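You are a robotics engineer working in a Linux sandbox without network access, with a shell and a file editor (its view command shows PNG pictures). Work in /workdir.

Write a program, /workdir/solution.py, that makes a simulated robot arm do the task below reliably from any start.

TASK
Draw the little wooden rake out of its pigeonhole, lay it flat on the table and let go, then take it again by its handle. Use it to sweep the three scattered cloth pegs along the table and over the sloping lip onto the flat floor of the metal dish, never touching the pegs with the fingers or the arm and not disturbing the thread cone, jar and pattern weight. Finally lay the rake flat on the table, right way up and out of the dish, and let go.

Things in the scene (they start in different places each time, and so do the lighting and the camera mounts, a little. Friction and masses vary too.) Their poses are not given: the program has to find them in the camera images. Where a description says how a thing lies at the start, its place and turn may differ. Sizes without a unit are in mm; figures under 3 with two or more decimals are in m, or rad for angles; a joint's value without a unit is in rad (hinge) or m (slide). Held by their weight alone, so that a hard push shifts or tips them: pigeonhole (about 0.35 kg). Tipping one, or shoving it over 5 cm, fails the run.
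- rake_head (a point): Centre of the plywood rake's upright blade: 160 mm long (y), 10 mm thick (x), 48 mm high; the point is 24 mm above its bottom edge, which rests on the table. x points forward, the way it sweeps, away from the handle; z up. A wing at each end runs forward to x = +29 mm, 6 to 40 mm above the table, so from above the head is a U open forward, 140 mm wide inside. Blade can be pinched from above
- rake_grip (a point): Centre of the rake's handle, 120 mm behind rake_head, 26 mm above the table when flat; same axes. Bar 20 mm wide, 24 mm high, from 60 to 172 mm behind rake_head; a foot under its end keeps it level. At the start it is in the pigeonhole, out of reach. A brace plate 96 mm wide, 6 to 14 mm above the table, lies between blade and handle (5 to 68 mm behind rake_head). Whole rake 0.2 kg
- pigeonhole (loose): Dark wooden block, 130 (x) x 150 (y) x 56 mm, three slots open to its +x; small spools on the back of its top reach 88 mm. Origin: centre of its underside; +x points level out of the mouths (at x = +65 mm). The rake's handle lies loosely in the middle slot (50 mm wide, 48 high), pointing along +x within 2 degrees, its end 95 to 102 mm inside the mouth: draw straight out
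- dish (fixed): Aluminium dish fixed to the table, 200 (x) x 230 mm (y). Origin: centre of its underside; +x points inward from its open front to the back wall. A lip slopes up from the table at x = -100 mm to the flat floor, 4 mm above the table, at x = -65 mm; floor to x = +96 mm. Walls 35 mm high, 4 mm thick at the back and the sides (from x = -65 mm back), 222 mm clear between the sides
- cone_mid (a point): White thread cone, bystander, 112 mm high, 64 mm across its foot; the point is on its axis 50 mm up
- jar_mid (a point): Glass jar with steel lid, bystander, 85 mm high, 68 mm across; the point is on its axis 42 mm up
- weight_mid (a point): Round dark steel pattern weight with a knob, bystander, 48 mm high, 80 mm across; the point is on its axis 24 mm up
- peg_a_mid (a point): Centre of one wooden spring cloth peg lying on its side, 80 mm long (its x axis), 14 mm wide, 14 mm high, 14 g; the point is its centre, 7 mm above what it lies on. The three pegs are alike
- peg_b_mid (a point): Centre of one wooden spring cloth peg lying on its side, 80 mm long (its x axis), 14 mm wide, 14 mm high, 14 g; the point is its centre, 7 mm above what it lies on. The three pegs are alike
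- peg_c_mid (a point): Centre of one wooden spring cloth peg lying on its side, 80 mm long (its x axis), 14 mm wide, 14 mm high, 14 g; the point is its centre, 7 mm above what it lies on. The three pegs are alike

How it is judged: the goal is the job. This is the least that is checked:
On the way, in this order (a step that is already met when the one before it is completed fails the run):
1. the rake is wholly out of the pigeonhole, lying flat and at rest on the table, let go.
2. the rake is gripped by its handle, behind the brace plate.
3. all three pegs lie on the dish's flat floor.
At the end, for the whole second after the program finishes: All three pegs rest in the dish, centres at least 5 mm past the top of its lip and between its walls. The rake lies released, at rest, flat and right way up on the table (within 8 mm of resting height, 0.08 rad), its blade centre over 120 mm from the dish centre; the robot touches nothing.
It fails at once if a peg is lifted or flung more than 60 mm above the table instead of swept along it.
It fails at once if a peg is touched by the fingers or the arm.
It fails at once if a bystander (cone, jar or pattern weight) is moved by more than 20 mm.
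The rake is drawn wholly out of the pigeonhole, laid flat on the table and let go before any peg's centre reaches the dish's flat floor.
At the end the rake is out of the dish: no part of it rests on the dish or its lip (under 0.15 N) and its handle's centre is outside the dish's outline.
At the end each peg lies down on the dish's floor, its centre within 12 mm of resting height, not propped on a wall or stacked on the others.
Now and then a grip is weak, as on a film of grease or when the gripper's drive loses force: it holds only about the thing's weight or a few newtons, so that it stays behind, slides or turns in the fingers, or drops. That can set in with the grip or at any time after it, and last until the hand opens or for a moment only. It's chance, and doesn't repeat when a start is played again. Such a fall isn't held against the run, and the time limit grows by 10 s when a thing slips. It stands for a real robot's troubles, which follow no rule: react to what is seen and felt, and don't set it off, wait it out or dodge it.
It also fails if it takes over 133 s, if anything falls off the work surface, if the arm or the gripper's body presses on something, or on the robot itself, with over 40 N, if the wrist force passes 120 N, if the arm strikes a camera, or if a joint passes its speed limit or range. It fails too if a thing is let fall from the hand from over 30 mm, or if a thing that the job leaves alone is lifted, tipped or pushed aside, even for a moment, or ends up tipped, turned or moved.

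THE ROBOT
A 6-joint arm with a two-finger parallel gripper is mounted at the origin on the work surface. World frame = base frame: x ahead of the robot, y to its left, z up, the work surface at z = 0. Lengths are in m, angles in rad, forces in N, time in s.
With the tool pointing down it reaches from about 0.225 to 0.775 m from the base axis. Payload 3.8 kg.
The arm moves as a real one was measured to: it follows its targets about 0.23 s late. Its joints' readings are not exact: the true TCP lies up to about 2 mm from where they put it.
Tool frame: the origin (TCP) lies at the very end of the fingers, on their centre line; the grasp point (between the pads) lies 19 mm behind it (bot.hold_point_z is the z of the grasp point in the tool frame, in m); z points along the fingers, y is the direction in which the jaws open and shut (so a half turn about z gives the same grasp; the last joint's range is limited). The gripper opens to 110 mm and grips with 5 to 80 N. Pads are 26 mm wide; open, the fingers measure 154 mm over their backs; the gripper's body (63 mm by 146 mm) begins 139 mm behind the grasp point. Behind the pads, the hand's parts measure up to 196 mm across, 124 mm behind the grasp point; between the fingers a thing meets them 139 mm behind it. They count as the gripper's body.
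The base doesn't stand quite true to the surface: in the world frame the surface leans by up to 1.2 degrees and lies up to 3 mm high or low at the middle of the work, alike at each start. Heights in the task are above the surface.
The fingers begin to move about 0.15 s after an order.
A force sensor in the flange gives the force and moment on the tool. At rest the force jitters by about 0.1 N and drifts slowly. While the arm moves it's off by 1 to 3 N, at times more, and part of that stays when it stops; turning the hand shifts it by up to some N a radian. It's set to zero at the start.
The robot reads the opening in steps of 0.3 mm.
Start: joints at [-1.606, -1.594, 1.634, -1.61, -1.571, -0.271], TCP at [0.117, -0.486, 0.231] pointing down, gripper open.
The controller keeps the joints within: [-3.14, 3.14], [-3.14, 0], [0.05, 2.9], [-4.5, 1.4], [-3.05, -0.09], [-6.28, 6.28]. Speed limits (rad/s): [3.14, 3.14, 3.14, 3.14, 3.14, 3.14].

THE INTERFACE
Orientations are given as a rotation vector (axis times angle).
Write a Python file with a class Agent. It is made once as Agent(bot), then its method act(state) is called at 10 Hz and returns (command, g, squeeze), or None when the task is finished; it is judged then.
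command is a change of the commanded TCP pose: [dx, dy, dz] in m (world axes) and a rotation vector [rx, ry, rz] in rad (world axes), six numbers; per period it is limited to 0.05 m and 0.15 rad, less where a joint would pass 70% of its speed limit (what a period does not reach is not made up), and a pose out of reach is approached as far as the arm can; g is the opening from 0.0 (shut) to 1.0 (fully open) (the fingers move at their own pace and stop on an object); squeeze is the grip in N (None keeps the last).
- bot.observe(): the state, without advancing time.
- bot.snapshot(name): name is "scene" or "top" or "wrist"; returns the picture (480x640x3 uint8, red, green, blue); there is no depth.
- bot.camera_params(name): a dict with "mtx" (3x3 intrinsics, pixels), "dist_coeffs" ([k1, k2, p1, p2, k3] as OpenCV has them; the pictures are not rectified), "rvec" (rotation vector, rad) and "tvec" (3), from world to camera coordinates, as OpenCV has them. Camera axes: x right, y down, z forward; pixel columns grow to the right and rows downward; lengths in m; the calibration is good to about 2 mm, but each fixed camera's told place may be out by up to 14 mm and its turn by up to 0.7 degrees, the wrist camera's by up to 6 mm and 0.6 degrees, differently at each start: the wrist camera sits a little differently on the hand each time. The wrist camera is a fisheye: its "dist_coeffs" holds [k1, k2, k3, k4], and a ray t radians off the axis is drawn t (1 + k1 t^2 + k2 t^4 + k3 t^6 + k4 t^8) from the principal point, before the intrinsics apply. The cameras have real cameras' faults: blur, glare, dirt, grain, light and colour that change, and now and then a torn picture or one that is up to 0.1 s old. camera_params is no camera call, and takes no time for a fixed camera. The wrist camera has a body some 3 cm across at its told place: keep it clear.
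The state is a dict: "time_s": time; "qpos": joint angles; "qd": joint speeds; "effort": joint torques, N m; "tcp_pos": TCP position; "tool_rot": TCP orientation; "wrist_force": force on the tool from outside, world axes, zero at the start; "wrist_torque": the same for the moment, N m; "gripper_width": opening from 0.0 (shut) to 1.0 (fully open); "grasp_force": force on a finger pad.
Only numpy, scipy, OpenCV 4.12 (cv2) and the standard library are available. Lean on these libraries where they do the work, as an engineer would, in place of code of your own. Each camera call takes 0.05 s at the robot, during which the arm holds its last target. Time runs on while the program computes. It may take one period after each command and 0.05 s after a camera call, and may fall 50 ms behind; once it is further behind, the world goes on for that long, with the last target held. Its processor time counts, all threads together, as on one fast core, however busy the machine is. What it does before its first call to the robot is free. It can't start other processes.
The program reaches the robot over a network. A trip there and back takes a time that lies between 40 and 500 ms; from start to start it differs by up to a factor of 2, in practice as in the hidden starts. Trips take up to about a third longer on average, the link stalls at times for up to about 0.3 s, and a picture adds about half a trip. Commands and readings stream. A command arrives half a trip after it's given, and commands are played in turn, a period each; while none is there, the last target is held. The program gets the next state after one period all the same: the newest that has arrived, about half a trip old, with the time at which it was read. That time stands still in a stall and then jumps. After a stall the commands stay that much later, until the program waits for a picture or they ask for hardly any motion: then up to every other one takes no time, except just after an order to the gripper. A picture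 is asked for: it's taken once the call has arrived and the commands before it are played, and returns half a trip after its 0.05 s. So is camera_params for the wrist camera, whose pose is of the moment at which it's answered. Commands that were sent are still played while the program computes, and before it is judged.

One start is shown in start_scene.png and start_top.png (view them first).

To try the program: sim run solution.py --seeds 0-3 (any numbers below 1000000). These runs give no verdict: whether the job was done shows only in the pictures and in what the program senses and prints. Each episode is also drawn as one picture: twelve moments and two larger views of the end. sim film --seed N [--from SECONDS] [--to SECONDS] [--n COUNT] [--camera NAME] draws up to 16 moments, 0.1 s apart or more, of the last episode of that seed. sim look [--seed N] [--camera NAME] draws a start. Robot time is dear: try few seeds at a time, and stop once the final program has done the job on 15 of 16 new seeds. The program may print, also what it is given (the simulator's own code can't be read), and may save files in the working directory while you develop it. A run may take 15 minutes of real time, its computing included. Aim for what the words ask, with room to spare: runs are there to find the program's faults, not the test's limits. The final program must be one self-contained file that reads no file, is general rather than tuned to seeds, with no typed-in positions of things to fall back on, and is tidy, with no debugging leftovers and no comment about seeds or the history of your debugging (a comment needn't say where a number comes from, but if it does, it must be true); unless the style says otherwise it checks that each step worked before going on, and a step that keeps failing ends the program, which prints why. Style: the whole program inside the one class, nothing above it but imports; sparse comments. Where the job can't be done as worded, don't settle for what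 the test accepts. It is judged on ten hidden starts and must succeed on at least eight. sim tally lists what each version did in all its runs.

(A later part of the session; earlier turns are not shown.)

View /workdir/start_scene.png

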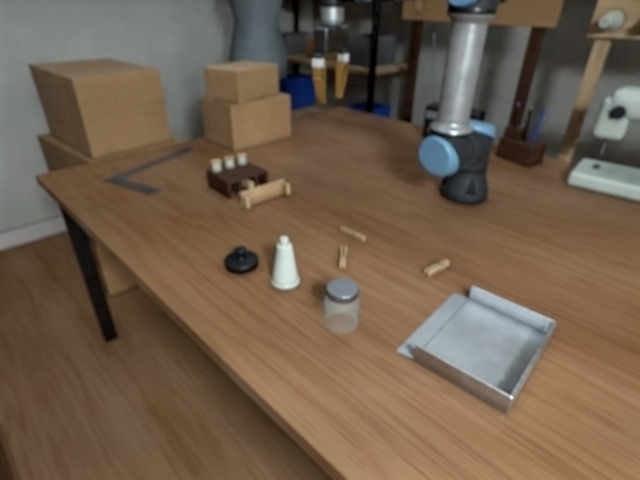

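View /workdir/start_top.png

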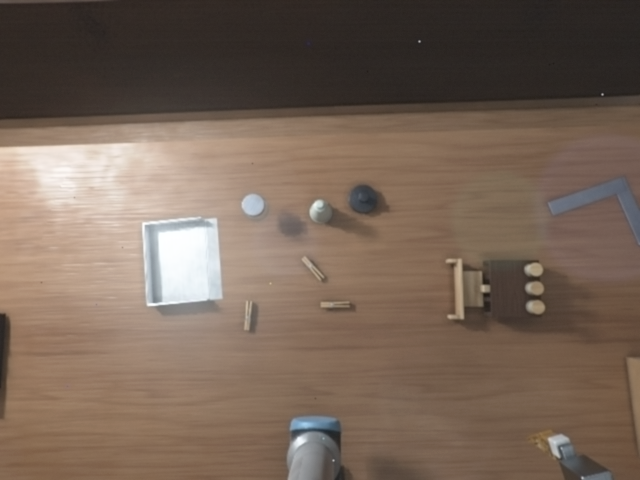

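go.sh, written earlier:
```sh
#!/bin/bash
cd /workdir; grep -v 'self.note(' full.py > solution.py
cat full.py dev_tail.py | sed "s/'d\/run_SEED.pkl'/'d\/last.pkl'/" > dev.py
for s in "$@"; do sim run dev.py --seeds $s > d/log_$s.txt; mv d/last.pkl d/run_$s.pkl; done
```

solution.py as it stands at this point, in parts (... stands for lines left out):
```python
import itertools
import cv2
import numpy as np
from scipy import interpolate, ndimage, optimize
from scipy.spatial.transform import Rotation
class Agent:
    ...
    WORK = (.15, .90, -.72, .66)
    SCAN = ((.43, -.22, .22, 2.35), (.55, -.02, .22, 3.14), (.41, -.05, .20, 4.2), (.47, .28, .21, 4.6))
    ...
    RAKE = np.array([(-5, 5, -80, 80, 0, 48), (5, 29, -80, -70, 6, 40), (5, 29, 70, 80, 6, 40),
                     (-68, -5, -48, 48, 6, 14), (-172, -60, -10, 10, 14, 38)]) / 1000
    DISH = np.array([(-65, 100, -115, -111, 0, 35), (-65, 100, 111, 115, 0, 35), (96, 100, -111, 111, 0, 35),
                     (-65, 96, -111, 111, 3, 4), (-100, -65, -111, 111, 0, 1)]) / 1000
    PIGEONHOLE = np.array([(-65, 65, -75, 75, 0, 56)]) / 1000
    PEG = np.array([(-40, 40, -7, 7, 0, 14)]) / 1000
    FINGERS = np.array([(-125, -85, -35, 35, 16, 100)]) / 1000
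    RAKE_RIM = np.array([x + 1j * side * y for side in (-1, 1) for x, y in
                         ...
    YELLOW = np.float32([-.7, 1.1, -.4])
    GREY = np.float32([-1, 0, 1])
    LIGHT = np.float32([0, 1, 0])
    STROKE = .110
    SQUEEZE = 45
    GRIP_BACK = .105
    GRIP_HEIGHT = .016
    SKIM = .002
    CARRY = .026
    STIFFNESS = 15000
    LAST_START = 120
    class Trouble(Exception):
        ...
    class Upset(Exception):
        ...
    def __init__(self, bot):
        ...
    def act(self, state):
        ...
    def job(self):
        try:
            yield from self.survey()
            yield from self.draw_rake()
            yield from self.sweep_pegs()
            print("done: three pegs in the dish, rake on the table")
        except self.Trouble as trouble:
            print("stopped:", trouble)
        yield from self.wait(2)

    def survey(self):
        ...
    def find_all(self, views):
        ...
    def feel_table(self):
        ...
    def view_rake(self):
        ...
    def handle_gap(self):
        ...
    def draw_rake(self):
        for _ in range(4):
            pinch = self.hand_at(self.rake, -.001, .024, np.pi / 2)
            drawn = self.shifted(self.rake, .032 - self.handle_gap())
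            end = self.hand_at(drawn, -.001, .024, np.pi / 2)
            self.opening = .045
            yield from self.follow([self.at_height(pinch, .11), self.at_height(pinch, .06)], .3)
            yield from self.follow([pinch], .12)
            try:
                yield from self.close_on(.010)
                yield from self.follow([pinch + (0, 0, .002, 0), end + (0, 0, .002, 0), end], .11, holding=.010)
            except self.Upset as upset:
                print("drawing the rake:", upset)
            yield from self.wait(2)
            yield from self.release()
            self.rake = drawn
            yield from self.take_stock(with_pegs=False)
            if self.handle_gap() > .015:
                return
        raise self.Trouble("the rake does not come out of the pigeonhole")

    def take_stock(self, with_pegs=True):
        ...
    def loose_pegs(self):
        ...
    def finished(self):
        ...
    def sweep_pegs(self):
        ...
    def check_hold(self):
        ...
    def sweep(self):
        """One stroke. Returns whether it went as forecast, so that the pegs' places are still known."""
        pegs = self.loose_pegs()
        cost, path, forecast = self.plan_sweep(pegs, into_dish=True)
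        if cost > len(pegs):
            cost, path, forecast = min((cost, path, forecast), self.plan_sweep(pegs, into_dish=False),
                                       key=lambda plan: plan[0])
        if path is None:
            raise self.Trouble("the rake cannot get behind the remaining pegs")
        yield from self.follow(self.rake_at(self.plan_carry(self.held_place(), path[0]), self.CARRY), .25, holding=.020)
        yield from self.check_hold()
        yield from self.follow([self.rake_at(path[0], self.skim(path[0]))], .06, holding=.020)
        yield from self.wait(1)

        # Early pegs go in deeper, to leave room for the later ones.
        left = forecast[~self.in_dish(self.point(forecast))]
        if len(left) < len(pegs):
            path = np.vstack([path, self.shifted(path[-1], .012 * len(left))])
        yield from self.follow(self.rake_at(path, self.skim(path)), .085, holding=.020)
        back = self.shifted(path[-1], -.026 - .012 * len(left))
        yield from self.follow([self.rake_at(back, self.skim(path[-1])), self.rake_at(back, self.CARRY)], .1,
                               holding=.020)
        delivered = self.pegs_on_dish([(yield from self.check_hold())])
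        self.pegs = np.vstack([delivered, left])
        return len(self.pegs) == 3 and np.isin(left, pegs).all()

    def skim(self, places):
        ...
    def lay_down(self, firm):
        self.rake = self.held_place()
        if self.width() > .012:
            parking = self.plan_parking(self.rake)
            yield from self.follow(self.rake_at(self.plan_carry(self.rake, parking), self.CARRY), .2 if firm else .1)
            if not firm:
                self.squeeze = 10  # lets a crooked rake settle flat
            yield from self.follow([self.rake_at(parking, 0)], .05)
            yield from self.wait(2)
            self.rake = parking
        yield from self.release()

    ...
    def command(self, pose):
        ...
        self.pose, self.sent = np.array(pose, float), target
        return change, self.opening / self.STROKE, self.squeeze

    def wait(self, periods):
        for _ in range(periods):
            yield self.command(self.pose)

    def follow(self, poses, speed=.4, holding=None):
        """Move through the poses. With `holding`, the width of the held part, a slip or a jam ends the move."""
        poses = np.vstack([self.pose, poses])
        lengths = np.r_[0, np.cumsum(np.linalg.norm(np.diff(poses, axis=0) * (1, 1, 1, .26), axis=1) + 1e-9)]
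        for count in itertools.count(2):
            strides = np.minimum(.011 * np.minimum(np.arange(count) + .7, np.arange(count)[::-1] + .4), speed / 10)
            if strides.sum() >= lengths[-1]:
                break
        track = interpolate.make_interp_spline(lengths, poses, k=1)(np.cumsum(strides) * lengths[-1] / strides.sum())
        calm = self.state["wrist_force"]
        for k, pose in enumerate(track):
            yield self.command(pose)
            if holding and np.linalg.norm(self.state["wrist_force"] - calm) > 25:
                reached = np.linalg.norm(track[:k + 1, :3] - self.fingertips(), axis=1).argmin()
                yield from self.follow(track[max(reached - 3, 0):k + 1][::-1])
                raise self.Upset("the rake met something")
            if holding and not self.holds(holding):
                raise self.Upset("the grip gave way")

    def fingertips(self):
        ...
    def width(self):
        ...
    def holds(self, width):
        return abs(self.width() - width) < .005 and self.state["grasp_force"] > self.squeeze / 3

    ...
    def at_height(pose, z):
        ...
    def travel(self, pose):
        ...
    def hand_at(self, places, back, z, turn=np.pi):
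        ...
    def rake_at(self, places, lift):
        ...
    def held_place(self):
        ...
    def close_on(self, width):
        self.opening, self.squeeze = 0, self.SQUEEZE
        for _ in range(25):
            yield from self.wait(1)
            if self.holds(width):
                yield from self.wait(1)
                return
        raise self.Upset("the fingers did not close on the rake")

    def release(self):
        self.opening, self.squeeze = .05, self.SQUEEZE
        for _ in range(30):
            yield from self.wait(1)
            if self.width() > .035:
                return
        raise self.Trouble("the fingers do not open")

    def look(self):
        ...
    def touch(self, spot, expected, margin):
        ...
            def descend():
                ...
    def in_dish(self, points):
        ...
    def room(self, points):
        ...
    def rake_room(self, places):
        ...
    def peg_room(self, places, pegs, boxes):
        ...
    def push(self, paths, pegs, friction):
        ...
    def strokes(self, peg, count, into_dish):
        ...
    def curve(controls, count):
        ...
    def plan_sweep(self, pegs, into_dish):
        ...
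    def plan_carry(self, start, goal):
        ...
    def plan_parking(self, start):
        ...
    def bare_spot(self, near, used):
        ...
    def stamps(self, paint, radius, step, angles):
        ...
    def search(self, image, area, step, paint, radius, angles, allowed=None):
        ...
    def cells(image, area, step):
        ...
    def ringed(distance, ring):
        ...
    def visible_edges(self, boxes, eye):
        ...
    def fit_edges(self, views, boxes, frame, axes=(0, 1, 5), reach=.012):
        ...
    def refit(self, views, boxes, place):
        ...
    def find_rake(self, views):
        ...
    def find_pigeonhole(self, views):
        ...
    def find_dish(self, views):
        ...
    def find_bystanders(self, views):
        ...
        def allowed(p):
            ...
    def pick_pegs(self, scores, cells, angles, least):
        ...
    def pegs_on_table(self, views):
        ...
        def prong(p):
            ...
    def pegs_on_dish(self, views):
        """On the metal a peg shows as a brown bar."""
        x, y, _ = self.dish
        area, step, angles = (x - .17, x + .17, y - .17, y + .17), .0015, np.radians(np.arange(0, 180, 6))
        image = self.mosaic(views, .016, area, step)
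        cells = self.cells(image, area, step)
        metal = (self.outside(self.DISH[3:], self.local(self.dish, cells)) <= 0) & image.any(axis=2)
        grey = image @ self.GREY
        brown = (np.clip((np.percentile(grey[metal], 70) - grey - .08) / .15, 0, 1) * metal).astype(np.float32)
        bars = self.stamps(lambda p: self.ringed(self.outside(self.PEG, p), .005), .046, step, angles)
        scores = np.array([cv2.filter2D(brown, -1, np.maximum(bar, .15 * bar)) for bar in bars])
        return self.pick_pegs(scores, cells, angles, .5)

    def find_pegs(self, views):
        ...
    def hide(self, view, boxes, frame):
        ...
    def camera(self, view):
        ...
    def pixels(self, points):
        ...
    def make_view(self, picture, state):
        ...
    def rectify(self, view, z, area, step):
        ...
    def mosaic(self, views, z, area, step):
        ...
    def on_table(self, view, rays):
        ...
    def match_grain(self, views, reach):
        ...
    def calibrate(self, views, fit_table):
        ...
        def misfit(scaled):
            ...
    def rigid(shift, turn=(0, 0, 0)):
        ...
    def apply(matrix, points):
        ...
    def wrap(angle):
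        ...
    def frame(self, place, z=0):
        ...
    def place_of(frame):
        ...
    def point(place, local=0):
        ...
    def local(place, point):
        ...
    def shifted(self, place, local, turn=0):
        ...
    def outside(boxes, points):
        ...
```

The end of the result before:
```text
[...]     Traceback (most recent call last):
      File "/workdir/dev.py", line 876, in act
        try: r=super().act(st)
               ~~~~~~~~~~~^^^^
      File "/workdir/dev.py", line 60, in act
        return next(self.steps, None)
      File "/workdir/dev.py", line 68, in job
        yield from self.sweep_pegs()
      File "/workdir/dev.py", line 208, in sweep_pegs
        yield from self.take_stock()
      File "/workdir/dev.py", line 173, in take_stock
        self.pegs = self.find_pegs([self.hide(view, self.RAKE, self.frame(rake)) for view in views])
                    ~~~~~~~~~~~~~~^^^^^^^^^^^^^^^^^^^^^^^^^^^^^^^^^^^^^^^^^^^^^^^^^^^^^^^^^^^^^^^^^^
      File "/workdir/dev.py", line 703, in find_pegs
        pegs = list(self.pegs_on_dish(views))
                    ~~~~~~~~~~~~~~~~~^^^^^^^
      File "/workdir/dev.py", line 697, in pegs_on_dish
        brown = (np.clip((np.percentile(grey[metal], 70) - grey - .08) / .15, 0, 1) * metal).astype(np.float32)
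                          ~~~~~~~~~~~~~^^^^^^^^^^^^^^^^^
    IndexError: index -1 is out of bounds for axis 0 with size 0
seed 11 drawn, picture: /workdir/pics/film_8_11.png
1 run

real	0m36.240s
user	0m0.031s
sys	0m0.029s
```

```bash
cd /workdir; cat > lg.py <<'E'
import pickle,sys,numpy as np
np.set_printoptions(precision=2,suppress=True,linewidth=170)
r=pickle.load(open(f'd/run_{sys.argv[1]}.pkl','rb'))
for st,p in r['log'][::int(sys.argv[4]) if len(sys.argv)>4 else 1]:
    if float(sys.argv[2])<st['time_s']<float(sys.argv[3]): print('%.2f'%st['time_s'],(p[:3]*1e3).round(1),(st['tcp_pos']*1e3).round(1),st['wrist_force'].round(1),st['wrist_torque'],'%.1f %.1f'%(st['gripper_width']*110,st['grasp_force']))
E
python3 lg.py 11 29.5 32.5; python3 lg.py 11 38 41.5 2; python3 lg.py 11 45 48 2
python3 -c "
import pickle,cv2,numpy as np
r=pickle.load(open('d/run_11.pkl','rb'))['views']
cv2.imwrite('m.png',np.hstack([r[k]['picture'][...,::-1] for k in (4,6,7)]))"
```

View /workdir/m.png

```text
29.52 [ 491.9 -310.4   26. ] [ 487.2 -337.1   17.4] [ 1.   0.1 10.9] [ 0.09  0.02 -0.02] 7.2 45.0
29.62 [ 493.9 -300.1   26. ] [ 487.1 -337.1   17.2] [ 1.2  0.1 10.8] [ 0.09  0.02 -0.02] 7.2 45.0
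29.72 [ 495.9 -289.7   26. ] [ 487.2 -337.    17.3] [ 1.5 -3.3  7.2] [-0.92 -0.19 -0.01] 7.2 45.0
29.82 [ 497.8 -279.4   26. ] [ 487.2 -334.6   17.5] [ 1.2 -1.3  1.9] [-0.45  0.11 -0.01] 7.2 45.0
29.92 [ 499.8 -269.1   26. ] [ 488.  -328.7   17.6] [ 1.6 -0.1 -1.6] [-0.09  0.08 -0.01] 7.2 45.0
30.02 [ 501.8 -258.7   26. ] [ 489.6 -320.7   18. ] [ 0.6  0.4 -1.5] [-0.06  0.05 -0.  ] 7.2 45.0
30.12 [ 503.8 -248.4   26. ] [ 491.4 -311.4   18.3] [ 0.9  0.5 -1.7] [-0.03  0.05 -0.  ] 7.2 45.0
30.22 [ 502.6 -254.6   26. ] [ 493.3 -301.5   18.5] [ 0.8  0.1 -2.5] [-0.01  0.05  0.  ] 7.2 45.0
30.31 [ 499.7 -269.7   26. ] [ 495.1 -292.2   18.6] [ 1.3  0.1 -1.7] [-0.01  0.05 -0.  ] 7.2 45.0
30.42 [ 495.1 -293.7   26. ] [ 497.2 -281.1   18.8] [ 1.3  0.6 -2.4] [-0.    0.04  0.01] 7.2 45.0
30.52 [ 491.  -315.1   26. ] [ 499.2 -270.8   19. ] [ 1.1  1.  -2.1] [-0.    0.05  0.  ] 7.2 45.0
30.61 [ 488.7 -327.5   26. ] [ 500.9 -261.8   19.1] [ 1.5  1.6 -2.1] [0.17 0.01 0.  ] 7.2 45.0
30.72 [ 488.  -331.1   26. ] [ 501.7 -257.2   19.2] [ 1.4  1.9 -1.9] [ 0.23 -0.01 -0.  ] 7.2 45.0
30.82 [ 488.  -331.1   26. ] [ 500.9 -261.8   19.1] [ 1.4  2.2 -0.8] [ 0.37 -0.01  0.01] 7.2 45.0
30.92 [ 488.  -331.1   26. ] [ 498.6 -274.8   18.9] [ 2.3  1.2 -1.7] [ 0.2   0.01 -0.  ] 7.2 45.0
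31.02 [ 488.  -331.1   26. ] [ 495.4 -292.4   18.7] [ 2.4 -0.3 -1.4] [-0.01  0.04 -0.01] 7.2 45.0
31.12 [ 488.  -331.1   26. ] [ 492.2 -308.8   18.5] [ 1.   0.2 -1.6] [-0.16  0.07 -0.  ] 7.2 45.0
31.22 [ 488.  -331.1   26. ] [ 489.9 -320.1   18.3] [ 1.8 -0.3 -1.8] [-0.17  0.07  0.01] 7.2 45.0
31.32 [ 488.  -331.1   26. ] [ 488.6 -326.1   18.2] [ 1.6  0.1 -1. ] [-0.1   0.06 -0.  ] 7.2 45.0
31.41 [ 488.  -331.1   26. ] [ 488.  -328.8   18.2] [ 1.5  1.2 -1.5] [-0.05  0.04 -0.01] 7.2 45.0
31.52 [ 488.  -331.1   26. ] [ 487.7 -330.3   18.2] [1.5 1.  0.5] [-0.05  0.05 -0.01] 18.7 0.0
31.62 [ 488.  -331.1   31.6] [ 487.7 -330.9   18.3] [1.8 1.  0.4] [-0.03  0.06 -0.01] 45.0 0.0
31.72 [ 488.  -331.1   45.1] [ 487.6 -331.2   18.4] [2.  0.7 0.6] [-0.03  0.06 -0.01] 49.4 0.0
31.82 [ 488.  -331.1   66.6] [ 487.6 -331.2   18.4] [1.9 0.7 0.2] [-0.02  0.06 -0.01] 49.9 0.0
31.92 [ 488.  -331.1   85.7] [ 487.6 -331.3   18.4] [2.2 0.7 0.3] [-0.03  0.05  0.  ] 49.9 0.0
32.02 [ 488.  -331.1   96.8] [ 487.5 -331.2   18.5] [1.8 0.9 0.1] [-0.03  0.06 -0.01] 49.9 0.0
32.12 [ 488.  -331.1  100. ] [ 487.4 -331.2   20.8] [1.6 0.1 0.1] [-0.02  0.05  0.  ] 49.9 0.0
32.22 [ 488.  -331.1  107.4] [ 487.3 -331.3   27.8] [ 1.1  0.5 -0.7] [-0.02  0.05 -0.01] 49.9 0.0
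32.32 [ 488.  -331.1  125.5] [ 487.3 -331.6   40.8] [ 1.3 -1.  -1.1] [-0.02  0.04  0.01] 49.9 0.0
32.42 [ 488.4 -329.   133.5] [ 487.3 -332.    57.2] [ 0.  -0.2  0.3] [-0.03  0.03 -0.  ] 49.9 0.0
38.16 [ 495.6 -302.    26. ] [ 490.8 -329.2   18.1] [-4.6  5.2 24.4] [1.73 1.69 0.  ] 7.2 45.0
38.36 [ 499.6 -281.    26. ] [ 490.8 -329.1   18.2] [-3.9  2.  21. ] [ 0.59  1.47 -0.01] 7.2 45.0
38.55 [ 503.6 -260.    26. ] [ 491.9 -322.    18.6] [ 0.6 -2.6  5.2] [-0.74  0.2  -0.  ] 7.2 45.0
38.76 [ 507.6 -239.    26. ] [ 495.2 -303.5   18.9] [ 0.6 -1.9  2.4] [-0.42  0.14  0.  ] 7.2 45.0
38.96 [ 511.6 -218.    26. ] [ 499.2 -283.    19.2] [ 1.7 -1.   1.5] [-0.35  0.12 -0.01] 7.2 45.0
39.16 [ 514.1 -205.2   24. ] [ 503.1 -262.1   19.4] [ 1.1 -0.9  1.3] [-0.34  0.12 -0.  ] 7.2 45.0
39.36 [ 514.1 -205.2   24. ] [ 507.1 -241.1   19.7] [ 0.6 -0.6  2.3] [-0.34  0.13 -0.  ] 7.2 45.0
39.56 [ 514.1 -205.2   24. ] [ 511.1 -220.4   19.9] [ 1.4 -1.   3.5] [-0.3   0.14  0.  ] 7.2 45.0
39.76 [ 514.1 -205.2   24. ] [ 513.8 -210.    19.8] [-0.9 -4.  14.5] [-1.49  0.49 -0.02] 7.2 45.0
39.96 [ 514.1 -205.2   24. ] [ 514.1 -206.7   19. ] [0.6 0.7 0.4] [0.06 0.13 0.  ] 18.7 0.0
40.16 [ 514.1 -205.2   43.6] [ 513.7 -205.5   18. ] [ 1.5  0.  -0.1] [-0.01  0.05  0.  ] 49.4 0.0
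40.36 [ 514.1 -205.2   85.3] [ 513.7 -205.4   18. ] [1.6 0.3 0.1] [-0.03  0.05 -0.01] 49.9 0.0
40.56 [ 514.1 -205.2  100. ] [ 513.5 -205.3   20.5] [ 2.1  0.9 -0.6] [-0.03  0.07 -0.01] 49.9 0.0
40.76 [ 514.1 -205.2  126. ] [ 513.4 -205.7   41. ] [ 1.6  0.4 -0.8] [-0.02  0.04  0.  ] 49.9 0.0
40.96 [ 511.5 -218.9  139.2] [ 513.4 -206.3   73.2] [2.  0.4 1.9] [-0.02  0.04 -0.  ] 49.9 0.0
41.16 [ 508.3 -235.5  150.4] [ 512.7 -206.2   92.7] [ 1.4  0.1 -0.8] [-0.02  0.06  0.01] 61.7 0.0
41.36 [ 505.1 -252.2  161.5] [ 512.1 -208.8  115.2] [1.2 1.3 0.4] [ 0.05  0.04 -0.01] 108.5 0.0
45.11 [ 495.5 -310.6   16. ] [ 495.2 -310.8   12.2] [0.5 2.6 0.2] [-0.03  0.04  0.01] 38.4 0.0
45.31 [ 495.5 -310.6   22.2] [ 495.7 -311.1   10.4] [-4.1  6.2 20.2] [1.48 1.48 0.13] 16.9 45.0
45.51 [ 495.5 -310.6   38.4] [ 495.9 -311.3   10.3] [-4.6  6.7 23.3] [1.73 1.69 0.15] 16.9 45.0
45.71 [ 489.6 -308.2   42. ] [ 495.9 -311.2   10.5] [-2.4  4.3 15.9] [1.06 0.92 0.12] 16.9 45.0
46.04 [ 456.4 -293.9   42. ] [ 495.  -310.9   24.5] [ 1.7  2.7 -2.6] [-0.17  0.07  0.02] 16.9 45.0
46.23 [ 418.7 -276.9   42. ] [ 494.7 -310.9   32.1] [ 1.5  1.4 -2.4] [-0.21 -0.    0.01] 16.9 45.0
46.44 [ 381.3 -259.1   42. ] [ 484.7 -306.8   34. ] [ 1.7  2.2 -2.7] [-0.26 -0.12  0.01] 16.9 45.0
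46.64 [ 344.3 -240.6   42. ] [ 456.2 -294.8   34.4] [ 2.4  1.4 -1.2] [-0.21  0.03  0.01] 16.9 45.0
46.84 [ 329.8 -233.1   42. ] [ 420.4 -278.8   34.4] [ 1.6  2.8 -2.9] [-0.2   0.09  0.01] 16.9 45.0
47.04 [ 329.8 -233.1   42. ] [ 383.2 -261.3   34.2] [ 0.6  1.3 -2.6] [-0.18  0.12  0.02] 16.9 45.0
47.24 [ 329.8 -233.1   42. ] [ 349.4 -244.4   33.7] [ 1.6  2.9 -2.4] [-0.08  0.31  0.02] 16.9 45.0
47.44 [ 329.1 -233.7   42. ] [ 333.6 -235.9   33.1] [ 0.5  2.2 -1.8] [-0.12  0.23  0.01] 16.9 45.0
```

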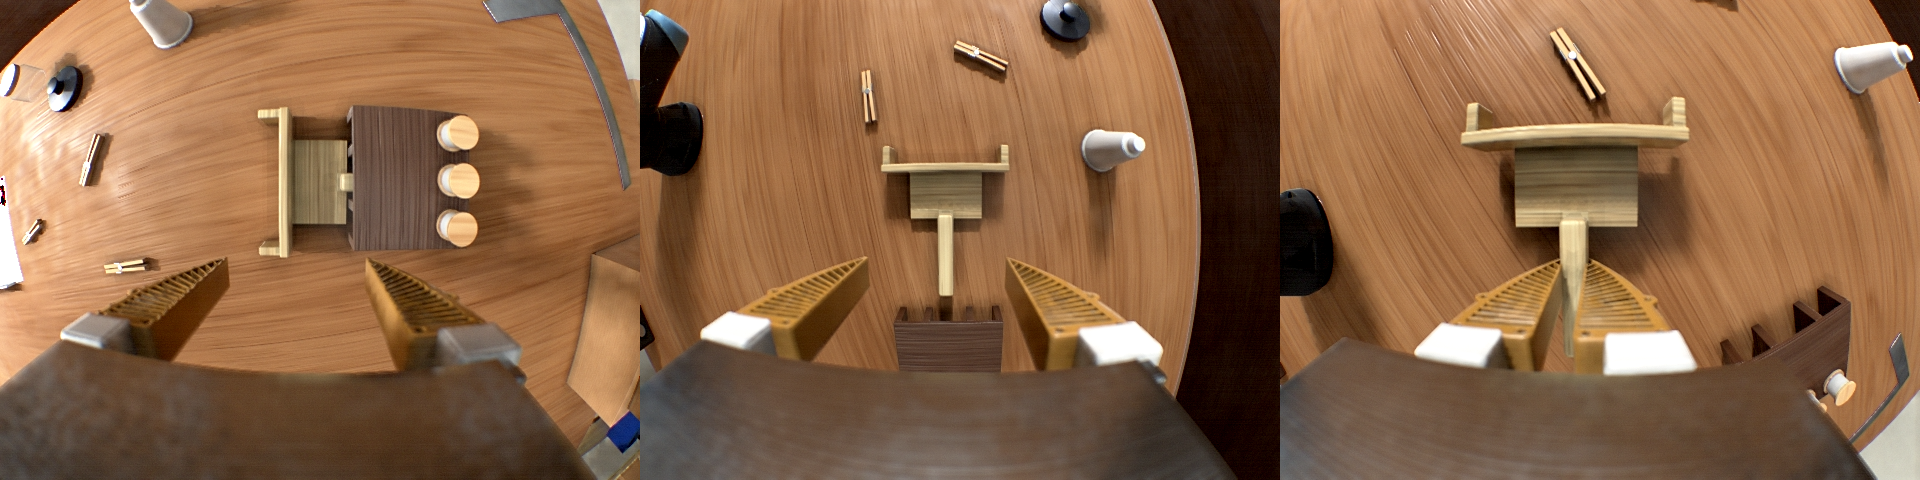

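```bash
cd /workdir; cat > ed.py <<'E'
def edit(*pairs):
    s=open('/workdir/full.py').read()
    for a,b in zip(pairs[::2],pairs[1::2]):
        assert s.count(a)==1,(s.count(a),a)
        s=s.replace(a,b)
    open('/workdir/full.py','w').write(s)
E
python3 - <<'E'
from ed import edit
edit('''    def follow(self''','''    def settle(self):
        """Wait until the lagging arm has come to rest."""
        yield from self.wait(4)
        for _ in range(12):
            if np.linalg.norm(self.state["tcp_pos"] - self.sent[:3, 3]) < .001 and np.abs(self.state["qd"]).max() < .02:
                return
            yield from self.wait(1)

    def follow(self''',
'''        self.opening, self.squeeze = 0, self.SQUEEZE''','''        yield from self.settle()
        self.opening, self.squeeze = 0, self.SQUEEZE''',
'''        self.opening, self.squeeze = .05, self.SQUEEZE''','''        yield from self.settle()
        self.opening, self.squeeze = .05, self.SQUEEZE''',
'''            yield from self.wait(2)
            yield from self.release()''','''            yield from self.release()''',
'''            yield from self.wait(2)
            self.rake = parking''','''            self.rake = parking''',
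'abs(self.width() - width) < .005','-.007 < self.width() - width < .003',
'''        grey = image @ self.GREY
''','''        if not metal.any():
            return np.empty((0, 3))
        grey = image @ self.GREY
''',
'.06, holding=.020)\n        yield from self.wait(1)','.06, holding=.020)\n        yield from self.wait(2)')
E
./go.sh 11 20; tail -n +2 d/log_11.txt d/log_20.txt | grep -v -E ' (by|pig|dish) '
```

```text
==> d/log_11.txt <==
  peaks (forces smoothed over 0.04 s; joint_speed as a share of its limit): {'wrist_N': 31.19, 'joint_speed': 0.51}
  printed:
    9.3 rake [0.49, -0.336, 1.3614] 0.09040000289678574 [0.4873, -0.3362, 1.3824] 0.5685
    9.3 peg (-0.4166-0.0414j) 0.9436 0.498199999332428
    9.3 peg (-0.2081+0.0294j) 0.3153 0.4586000144481659
    9.3 peg (-0.4542+0.1251j) 0.0011 0.3513999879360199
    9.3 next 0.14589999616146088
    16.1 touch (0.6514+0.2063j) 31 19.3413 [-0.0014, -0.0014, -0.0014, -0.0014, -0.0013, -0.0013]
    19.9 touch (0.4514+0.2065j) 25 27.4661 [-0.0019, -0.0019, -0.0018, -0.0017, -0.0015, -0.0015]
    24.6 touch (0.506-0.238j) 24 21.6535 [-0.0019, -0.0019, -0.0018, -0.0017, -0.0017]
    24.6 table [-0.0159, -0.0097] [0.5, 0.0, -0.0043] [-0.0014, -0.0017, -0.0018]
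    26.6 refit [-0.0005, -0.0012, 0.0] 0.7171
    26.6 refit [-0.0, -0.0018, -0.008] 0.4928
    26.6 refit [0.0008, 0.001, 0.006] 0.5487
    35.8 rake [0.514, -0.204, 1.3614] 0.09740000218153 [0.5137, -0.2055, 1.3884] 0.7351
    39.1 plan 1.0978 3 0.024 [(-0.4178-0.0381j), (-0.028+0.0195j), (-0.028+0.0326j)]
    41.3 hold [0.0004, -0.0008, 0.0004] 0.67 0.0169 45.0001
    50.2 hold [-0.0071, -0.0008, -0.0124] 0.5225 0.0169 44.9997
    sweeping: the rake does not sit right in the fingers
    56.1 rake [0.634, 0.188, 1.4661] 0.09719999879598618 [0.6321, 0.1882, 1.4961] 0.7564
    56.1 peg (-0.008-0.0055j) 1.4612 0.8816999793052673
    56.1 peg (-0.029-0.0024j) -1.5757 0.8715000152587891
    56.1 peg (-0.0185+0.0006j) -1.5757 0.8422999978065491
    56.1 next 0.5182999968528748
    done: three pegs in the dish, rake on the table
seed 11 drawn, picture: /workdir/pics/film_9_11.png
1 run

==> d/log_20.txt <==
  peaks (forces smoothed over 0.04 s; joint_speed as a share of its limit): {'wrist_N': 39.83, 'joint_speed': 0.49}
  printed:
    9.9 rake [0.458, -0.348, 1.6755] 0.15770000219345093 [0.4591, -0.3513, 1.6995] 0.6495
    9.9 peg (-0.4258+0.023j) -1.0382 0.5497000217437744
    9.9 peg (-0.3761-0.1873j) 1.0562 0.4927000105381012
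    9.9 peg (-0.2684-0.0995j) -1.1429 0.4537999927997589
    9.9 next 0.12399999797344208
    17.2 touch (0.587+0.203j) 36 21.3665 [-0.0034, -0.0034, -0.0034, -0.0033, -0.0033, -0.0033]
    21.2 touch (0.3883+0.2256j) 27 34.3863 [-0.004, -0.004, -0.0039, -0.0037, -0.0036, -0.0034, -0.0034, -0.0041]
    25.8 touch (0.4463-0.2521j) 25 25.997 [-0.0037, -0.0036, -0.0035, -0.0035, -0.0033, -0.0034]
    25.8 table [-0.0148, -0.0099] [0.5, 0.0, -0.0042] [-0.0033, -0.0036, -0.0035]
    28.1 refit [0.0009, -0.0009, -0.002] 0.7766
    28.1 refit [0.0003, 0.0018, 0.012] 0.5649
    28.1 refit [0.0004, 0.0012, 0.002] 0.6671
    37.8 rake [0.442, -0.216, 1.6755] 0.17479999363422394 [0.4423, -0.219, 1.7025] 0.8172
    41.2 plan 1.1334 3 0.0206 [(-0.427+0.0241j), (-0.028+0.0231j), (-0.028+0.0231j)]
    43.7 hold [0.0008, -0.0004, -0.0011] 0.7231 0.0177 44.9998
    52.2 hold [0.0008, -0.0004, 0.0] 0.623 0.0177 44.9997
    52.2 peg (-0.0095-0.0141j) 1.5778 0.8682000041007996
    52.2 peg (-0.0222-0.0352j) 1.5778 0.8568000197410583
    52.2 peg (0.0646-0.0421j) 1.5778 0.6136999726295471
    52.2 next 0.5698999762535095
    57.6 rake [0.486, 0.196, 1.3614] 0.18479999899864197 [0.4839, 0.1953, 1.4064] 0.8148
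    57.6 peg (-0.011-0.0143j) 1.5778 0.8517000079154968
    57.6 peg (-0.0285-0.0329j) 1.5778 0.8324000239372253
    57.6 peg (0.0633-0.0709j) 1.5778 0.7243000268936157
    57.6 next 0.6089000105857849
    done: three pegs in the dish, rake on the table
seed 20 drawn, picture: /workdir/pics/film_10_20.png
1 run
```

```bash
cd /workdir; python3 lg.py 11 42.5 50.3 2
python3 -c "
import pickle,cv2,numpy as np
o=[]
for s in (11,20):
  r=pickle.load(open(f'd/run_{s}.pkl','rb'))['views'];o.append(np.hstack([r[k]['picture'][:380,:,::-1] for k in (6,7,8)]))
cv2.imwrite('m.png',np.vstack(o))"
```

View /workdir/m.png

```text
42.64 [ 363.5 -187.5   18. ] [ 334.9 -227.1    9.5] [-0.2 -0.9  6.6] [-0.12  0.16  0.01] 16.9 45.0
42.84 [ 372.7 -173.9   18. ] [ 343.8 -215.6    9.5] [-0.8  0.   6. ] [-0.08  0.13  0.01] 16.9 45.0
43.04 [ 381.6 -160.    18. ] [ 353.4 -202.6    9.8] [-1.3 -0.6  6.6] [-0.09  0.12  0.  ] 16.9 45.0
43.24 [ 390.4 -146.1   18. ] [ 362.8 -189.2   10.1] [-0.3 -1.4  6.4] [-0.08  0.12  0.  ] 16.9 45.0
43.44 [ 398.8 -131.9   18. ] [ 372.1 -175.6   10.4] [-1.1 -1.3  5.9] [-0.09  0.11  0.01] 16.9 45.0
43.64 [ 407.1 -117.6   18. ] [ 381.  -161.8   10.6] [-0.9 -1.1  5.8] [-0.08  0.11  0.  ] 16.9 45.0
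43.83 [ 415.1 -103.2   18. ] [ 389.4 -148.4   10.9] [-0.8 -0.7  6.9] [-0.09  0.11 -0.01] 16.9 45.0
44.04 [423.  -88.7  18. ] [ 398.3 -133.7   11.2] [-0.5  0.5  5.9] [-0.09  0.11 -0.01] 16.9 45.0
44.24 [430.6 -74.1  18. ] [ 406.6 -119.4   11.5] [-0.4 -1.4  7. ] [-0.1   0.11 -0.  ] 16.9 45.0
44.44 [438.1 -59.4  18. ] [ 414.7 -105.    11.7] [-0.4 -0.3  6.1] [-0.1   0.11 -0.  ] 16.9 45.0
44.64 [445.3 -44.6  18. ] [422.5 -90.5  12. ] [-0.4 -0.5  7.2] [-0.1   0.11  0.  ] 16.9 45.0
44.84 [452.4 -29.8  18. ] [430.2 -75.9  12.3] [-0.5 -1.1  6.2] [-0.11  0.1  -0.  ] 16.9 45.0
45.03 [459.3 -14.8  18. ] [437.4 -61.8  12.5] [-0.  -0.7  6.7] [-0.1  0.1  0. ] 16.9 45.0
45.24 [466.    0.2  18. ] [444.9 -46.4  12.8] [-0.  -0.9  6.5] [-0.1   0.11  0.  ] 16.9 45.0
45.44 [472.5  15.3  18. ] [452.  -31.5  13.1] [-0.7 -0.6  7.3] [-0.1   0.11 -0.01] 16.9 45.0
45.64 [478.9  30.4  18. ] [458.9 -16.5  13.3] [ 0.5 -0.4  5.8] [-0.09  0.1   0.01] 16.9 45.0
45.84 [485.1  45.5  18. ] [465.7  -1.5  13.6] [ 0.6 -0.5  5.2] [-0.1   0.1  -0.01] 16.9 45.0
46.04 [491.1  60.7  18. ] [472.2  13.5  13.8] [ 0.9 -0.   5.8] [-0.12  0.11  0.  ] 16.9 45.0
46.23 [497.  76.  18.] [478.3  28.1  14.1] [ 0.  -1.3  6.4] [-0.11  0.11  0.  ] 16.9 45.0
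46.44 [502.6  91.3  18. ] [484.8  43.8  14.3] [-0.3 -0.1  5.7] [-0.11  0.1  -0.  ] 16.9 45.0
46.64 [508.1 106.5  18. ] [490.9  59.1  14.6] [ 0.6 -0.9  6.9] [-0.12  0.09 -0.01] 16.9 45.0
46.84 [513.4 121.8  18. ] [496.7  74.3  14.8] [0.1 0.1 6.1] [-0.13  0.1  -0.  ] 16.9 45.0
47.04 [518.5 137.1  18.2] [502.4  89.6  15.1] [-0.6 -1.1  5.9] [-0.12  0.08 -0.01] 16.9 45.0
47.24 [523.3 152.4  19.8] [507.9 104.9  15.3] [ 0.9 -0.3  6. ] [-0.12  0.08 -0.  ] 16.9 45.0
47.44 [527.8 167.5  21.4] [513.2 120.2  15.6] [-0.5 -0.1  6.5] [-0.13  0.07 -0.01] 16.9 45.0
47.64 [532.7 180.7  22. ] [518.2 135.5  16.2] [0.6 0.2 5.4] [-0.15  0.05 -0.  ] 16.9 45.0
47.83 [538.1 192.7  22. ] [522.8 150.1  17.7] [ 0.8 -0.2  6.4] [-0.23  0.11  0.04] 16.9 45.0
48.04 [543.4 204.7  22. ] [527.6 165.7  19.3] [-0.3 -0.7  4.2] [-0.28  0.23  0.03] 16.9 45.1
48.24 [548.7 216.8  22. ] [532.5 179.   20.3] [ 0.9 -1.   6.3] [-0.31  0.18  0.01] 16.9 45.1
48.44 [548.9 229.4  22. ] [537.9 191.3  20.7] [ 0.4 -0.1  5.9] [-0.01  0.03  0.01] 16.9 45.0
48.64 [549.  212.9  22. ] [543.1 203.4  20.9] [-0.   0.1  6.6] [-0.    0.07 -0.  ] 16.9 45.0
48.84 [549.1 194.2  22. ] [547.4 216.3  21.1] [0.1 0.1 6.5] [0.02 0.05 0.  ] 16.9 45.0
49.04 [549.1 191.4  37.9] [548.7 223.   21.2] [0.9 4.6 5. ] [1.39 0.03 0.01] 16.9 45.0
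49.23 [549.1 191.4  42. ] [548.9 213.4  21. ] [0.5 4.7 5.6] [1.25 0.1  0.04] 16.9 45.0
49.44 [549.1 191.4  42. ] [548.9 198.3  23.6] [0.7 4.6 3.3] [0.8  0.03 0.03] 16.9 45.0
49.64 [549.1 191.4  42. ] [548.5 192.4  33.8] [-0.1  2.8 -1.7] [-0.14  0.03  0.01] 16.9 45.0
```

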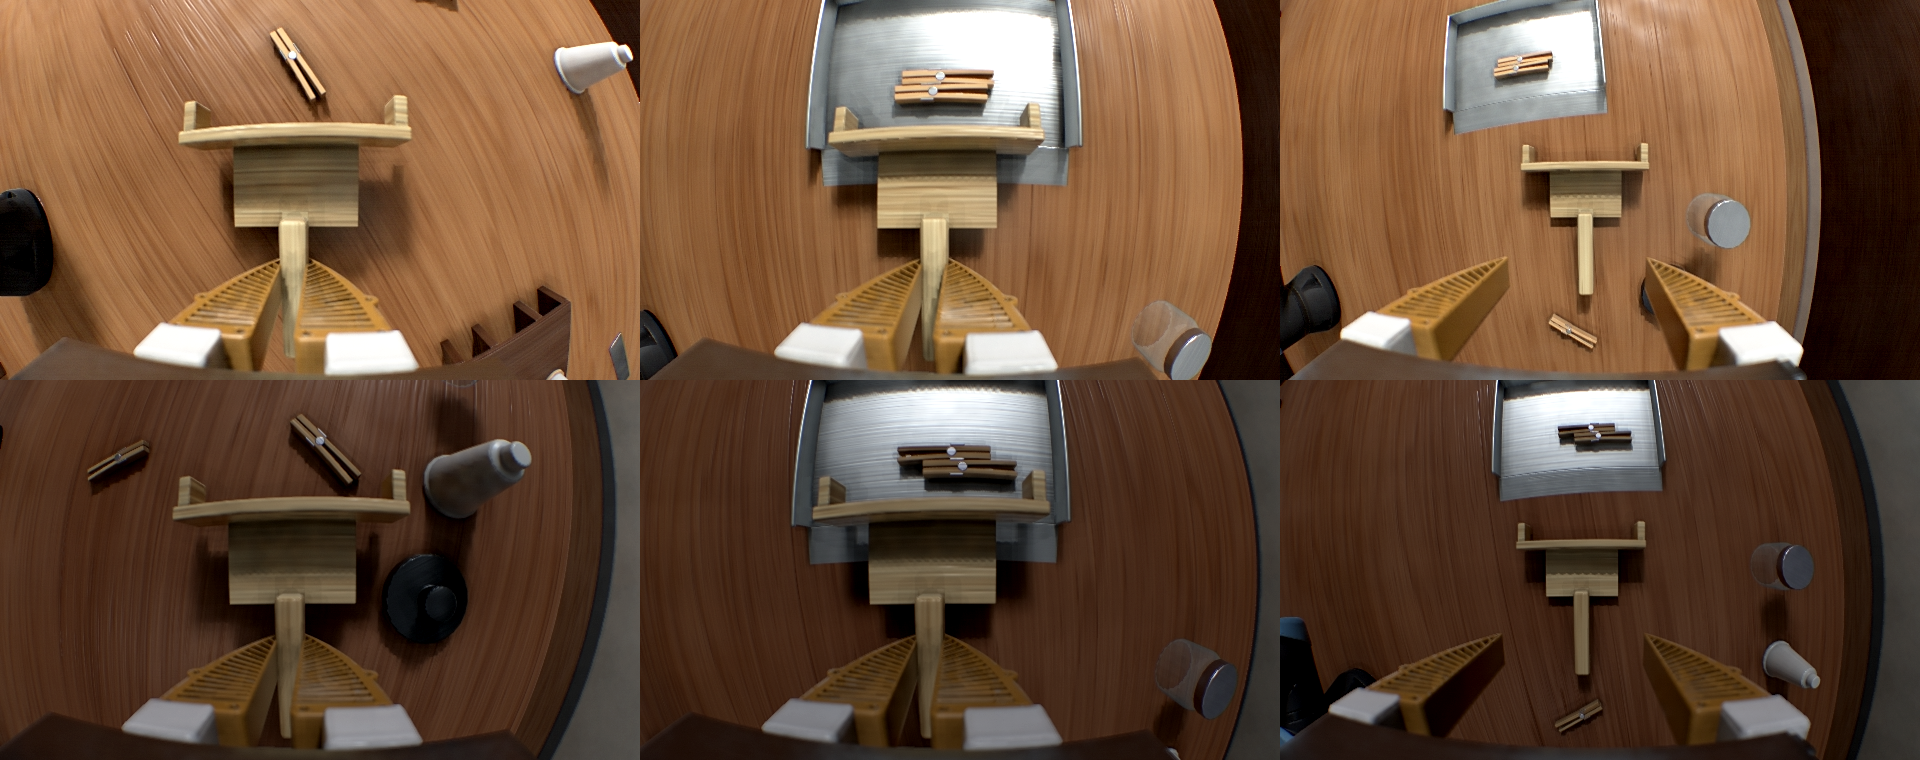

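```bash
cd /workdir; python3 lg.py 11 40.3 42.7; python3 lg.py 20 43 52 4
cat > rv.py <<'E'
import pickle,time,os,glob,numpy as np,cv2
np.set_printoptions(precision=4,suppress=True,linewidth=160)
exec(open('/workdir/full.py').read())
Agent.note=lambda s,*a:print('  ',*[np.round(x,4) if not isinstance(x,str) else x for x in a])
def views(f):
    for d in pickle.load(open(f,'rb'))['views']:
        a=Agent(None);a.__dict__.update(d);yield a,a.make_view(d['picture'],d['state'])
E
mkdir -p keep; cp d/run_11.pkl keep/a11.pkl; cp d/run_20.pkl keep/a20.pkl
python3 - <<'E'
from rv import *
o=[]
for s in (11,20):
  for a,v in list(views(f'd/run_{s}.pkl'))[7:9]:
    x,y,_=a.dish;m=a.mosaic([v],.018,(x-.12,x+.12,y-.11,y+.11),.0005)
    g=lambda w,b:cv2.cvtColor(np.clip(b+m@w,0,255).astype('u1'),8)
    o.append(np.vstack([np.clip(np.exp(m)*[150,110,80],0,255).astype('u1')[...,::-1],g([-200,0,200],80),g([0,90,0],110)]))
cv2.imwrite('m.png',np.hstack(o))
E
```

View /workdir/m.png

```text
40.35 [ 329.7 -233.1   42. ] [ 401.4 -269.3   34.2] [ 1.9  1.6 -0.7] [-0.19  0.1   0.01] 17.7 45.0
40.45 [ 329.7 -233.1   42. ] [ 382.8 -260.6   34.1] [ 1.4  2.1 -3.4] [-0.18  0.11  0.01] 17.7 45.0
40.55 [ 329.7 -233.1   42. ] [ 364.7 -251.9   33.9] [ 1.4  3.  -2.3] [-0.14  0.22  0.02] 17.7 45.0
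40.65 [ 329.7 -233.1   42. ] [ 349.3 -244.1   33.6] [ 1.1  3.  -3.1] [-0.07  0.32  0.02] 17.7 45.0
40.75 [ 329.7 -233.1   42. ] [ 339.  -238.8   33.3] [ 0.5  2.3 -2.5] [-0.07  0.3   0.01] 17.7 45.0
40.85 [ 329.7 -233.1   36.9] [ 333.6 -235.8   32.9] [ 1.7  1.8 -2.1] [-0.11  0.23  0.02] 17.7 45.0
41.44 [ 329.7 -233.1   31.9] [ 329.  -233.3   32.6] [ 2.2  1.3 -1.7] [-0.15  0.14  0.02] 16.9 45.0
41.54 [ 329.7 -233.1   26.8] [ 329.  -233.3   32.6] [ 1.7  1.3 -1.8] [-0.16  0.14  0.01] 16.9 45.0
41.64 [ 329.7 -233.1   21.7] [ 328.9 -233.3   32.6] [ 2.   1.3 -1.9] [-0.16  0.14  0.02] 16.9 45.0
41.74 [ 329.7 -233.1   18. ] [ 329.  -233.4   32.3] [ 2.   1.1 -1.2] [-0.16  0.13  0.02] 16.9 45.0
41.84 [ 329.7 -233.1   18. ] [ 329.1 -233.3   30.4] [ 1.2  1.5 -1.4] [-0.16  0.13  0.01] 16.9 45.0
41.94 [ 329.7 -233.1   18. ] [ 329.1 -233.4   27. ] [1.3 1.6 0.4] [-0.14  0.16  0.02] 16.9 45.0
42.04 [ 334.3 -227.3   18. ] [ 329.3 -233.4   22.8] [0.4 1.8 1.8] [-0.12  0.2   0.03] 16.9 45.0
42.14 [ 339.4 -220.8   18. ] [ 329.4 -233.6   18.3] [-0.2  1.4  3.3] [-0.11  0.18  0.03] 16.9 45.0
42.23 [ 344.3 -214.2   18. ] [ 329.5 -233.6   14.4] [1.  0.2 5.2] [-0.13  0.15  0.02] 16.9 45.0
42.34 [ 349.2 -207.6   18. ] [ 329.6 -233.6   11.5] [-0.1 -0.3  6.2] [-0.1   0.13  0.01] 16.9 45.0
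42.44 [ 354. -201.   18.] [ 329.8 -233.4   10.2] [ 0.2 -0.6  6.4] [-0.15  0.22  0.02] 16.9 45.0
42.53 [ 358.8 -194.3   18. ] [ 331.4 -231.5    9.6] [ 0.1 -1.   5.9] [-0.15  0.2   0.02] 16.9 45.0
42.64 [ 363.5 -187.5   18. ] [ 334.9 -227.1    9.5] [-0.2 -0.9  6.6] [-0.12  0.16  0.01] 16.9 45.0
43.77 [ 657.  -196.7   31.9] [ 656.3 -197.1   37.9] [ 1.1 -7.5 -1.8] [-0.25  0.    0.16] 17.7 45.0
44.17 [ 657.  -196.7   18. ] [ 656.3 -197.1   37.5] [ 0.9 -7.8 -1.8] [-0.25  0.    0.16] 17.7 45.0
44.58 [ 654.7 -173.3   18. ] [ 656.6 -196.9   22.9] [ 2.3 -7.8 -0.9] [-0.24  0.03  0.14] 17.7 45.0
44.98 [ 649.  -140.8   18. ] [ 656.3 -193.5   14.3] [ 1.3 -7.3 -1.5] [-0.33  0.    0.14] 17.7 45.0
45.38 [ 640.4 -108.4   18. ] [ 653.2 -165.7   14.2] [ 1.8 -8.3 -2.2] [-0.26 -0.02  0.16] 17.7 45.0
45.77 [629.1 -76.6  18. ] [ 646.8 -133.4   14.4] [ 2.7 -6.5 -1.7] [-0.24 -0.03  0.14] 17.7 45.0
46.17 [615.7 -45.8  18. ] [ 637.6 -101.1   14.6] [ 1.6 -7.6 -2.1] [-0.26 -0.01  0.15] 17.7 45.0
46.58 [600.6 -16.1  18. ] [625.8 -69.6  14.7] [ 2.8 -7.8 -1.2] [-0.26 -0.02  0.16] 17.7 45.0
46.98 [584.5  12.5  18. ] [612.  -39.   14.9] [ 1.5 -8.1 -0.5] [-0.26 -0.02  0.16] 17.7 45.0
47.38 [568.   40.3  18. ] [596.7  -9.6  14.9] [ 1.6 -7.6 -2.1] [-0.26 -0.01  0.15] 17.7 45.0
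47.77 [551.4  67.9  18. ] [580.5  18.8  15. ] [ 2.9 -7.8 -1.7] [-0.27 -0.01  0.15] 17.7 45.0
48.17 [535.6  95.9  18. ] [564.2  46.   15. ] [ 2.8 -7.  -3.1] [-0.27 -0.01  0.15] 17.7 45.0
48.58 [521.5 125.4  18. ] [547.4  74.2  15. ] [ 2.6 -7.5 -2.1] [-0.27 -0.01  0.14] 17.7 45.0
48.97 [512.8 157.6  19.7] [532.2 101.9  15.1] [ 0.4 -8.5 -1.9] [-0.27  0.02  0.15] 17.7 45.0
49.37 [511.3 185.9  22. ] [519.  132.   15.2] [ 2.3 -7.2 -1.5] [-0.29  0.02  0.14] 17.7 45.0
49.77 [501.5 207.6  22. ] [513.  164.7  18. ] [ 1.  -6.5 -0.9] [-0.26  0.04  0.14] 17.7 45.0
50.17 [495.  232.4  22. ] [508.5 190.   19.5] [ 0.7 -7.1 -2.3] [-0.25  0.03  0.14] 17.7 45.0
50.58 [492.6 211.1  22. ] [498.9 212.5  19.6] [ 1.  -8.2 -3.1] [-0.28  0.04  0.15] 17.7 45.0
50.98 [491.2 199.   42. ] [494.7 230.2  19.8] [ 0.1 -6.4 -2.3] [-0.07  0.05  0.15] 17.7 45.0
51.38 [491.2 199.   42. ] [491.4 204.9  22.6] [-0.2 -6.8 -2.4] [-0.34  0.09  0.12] 17.7 45.0
```

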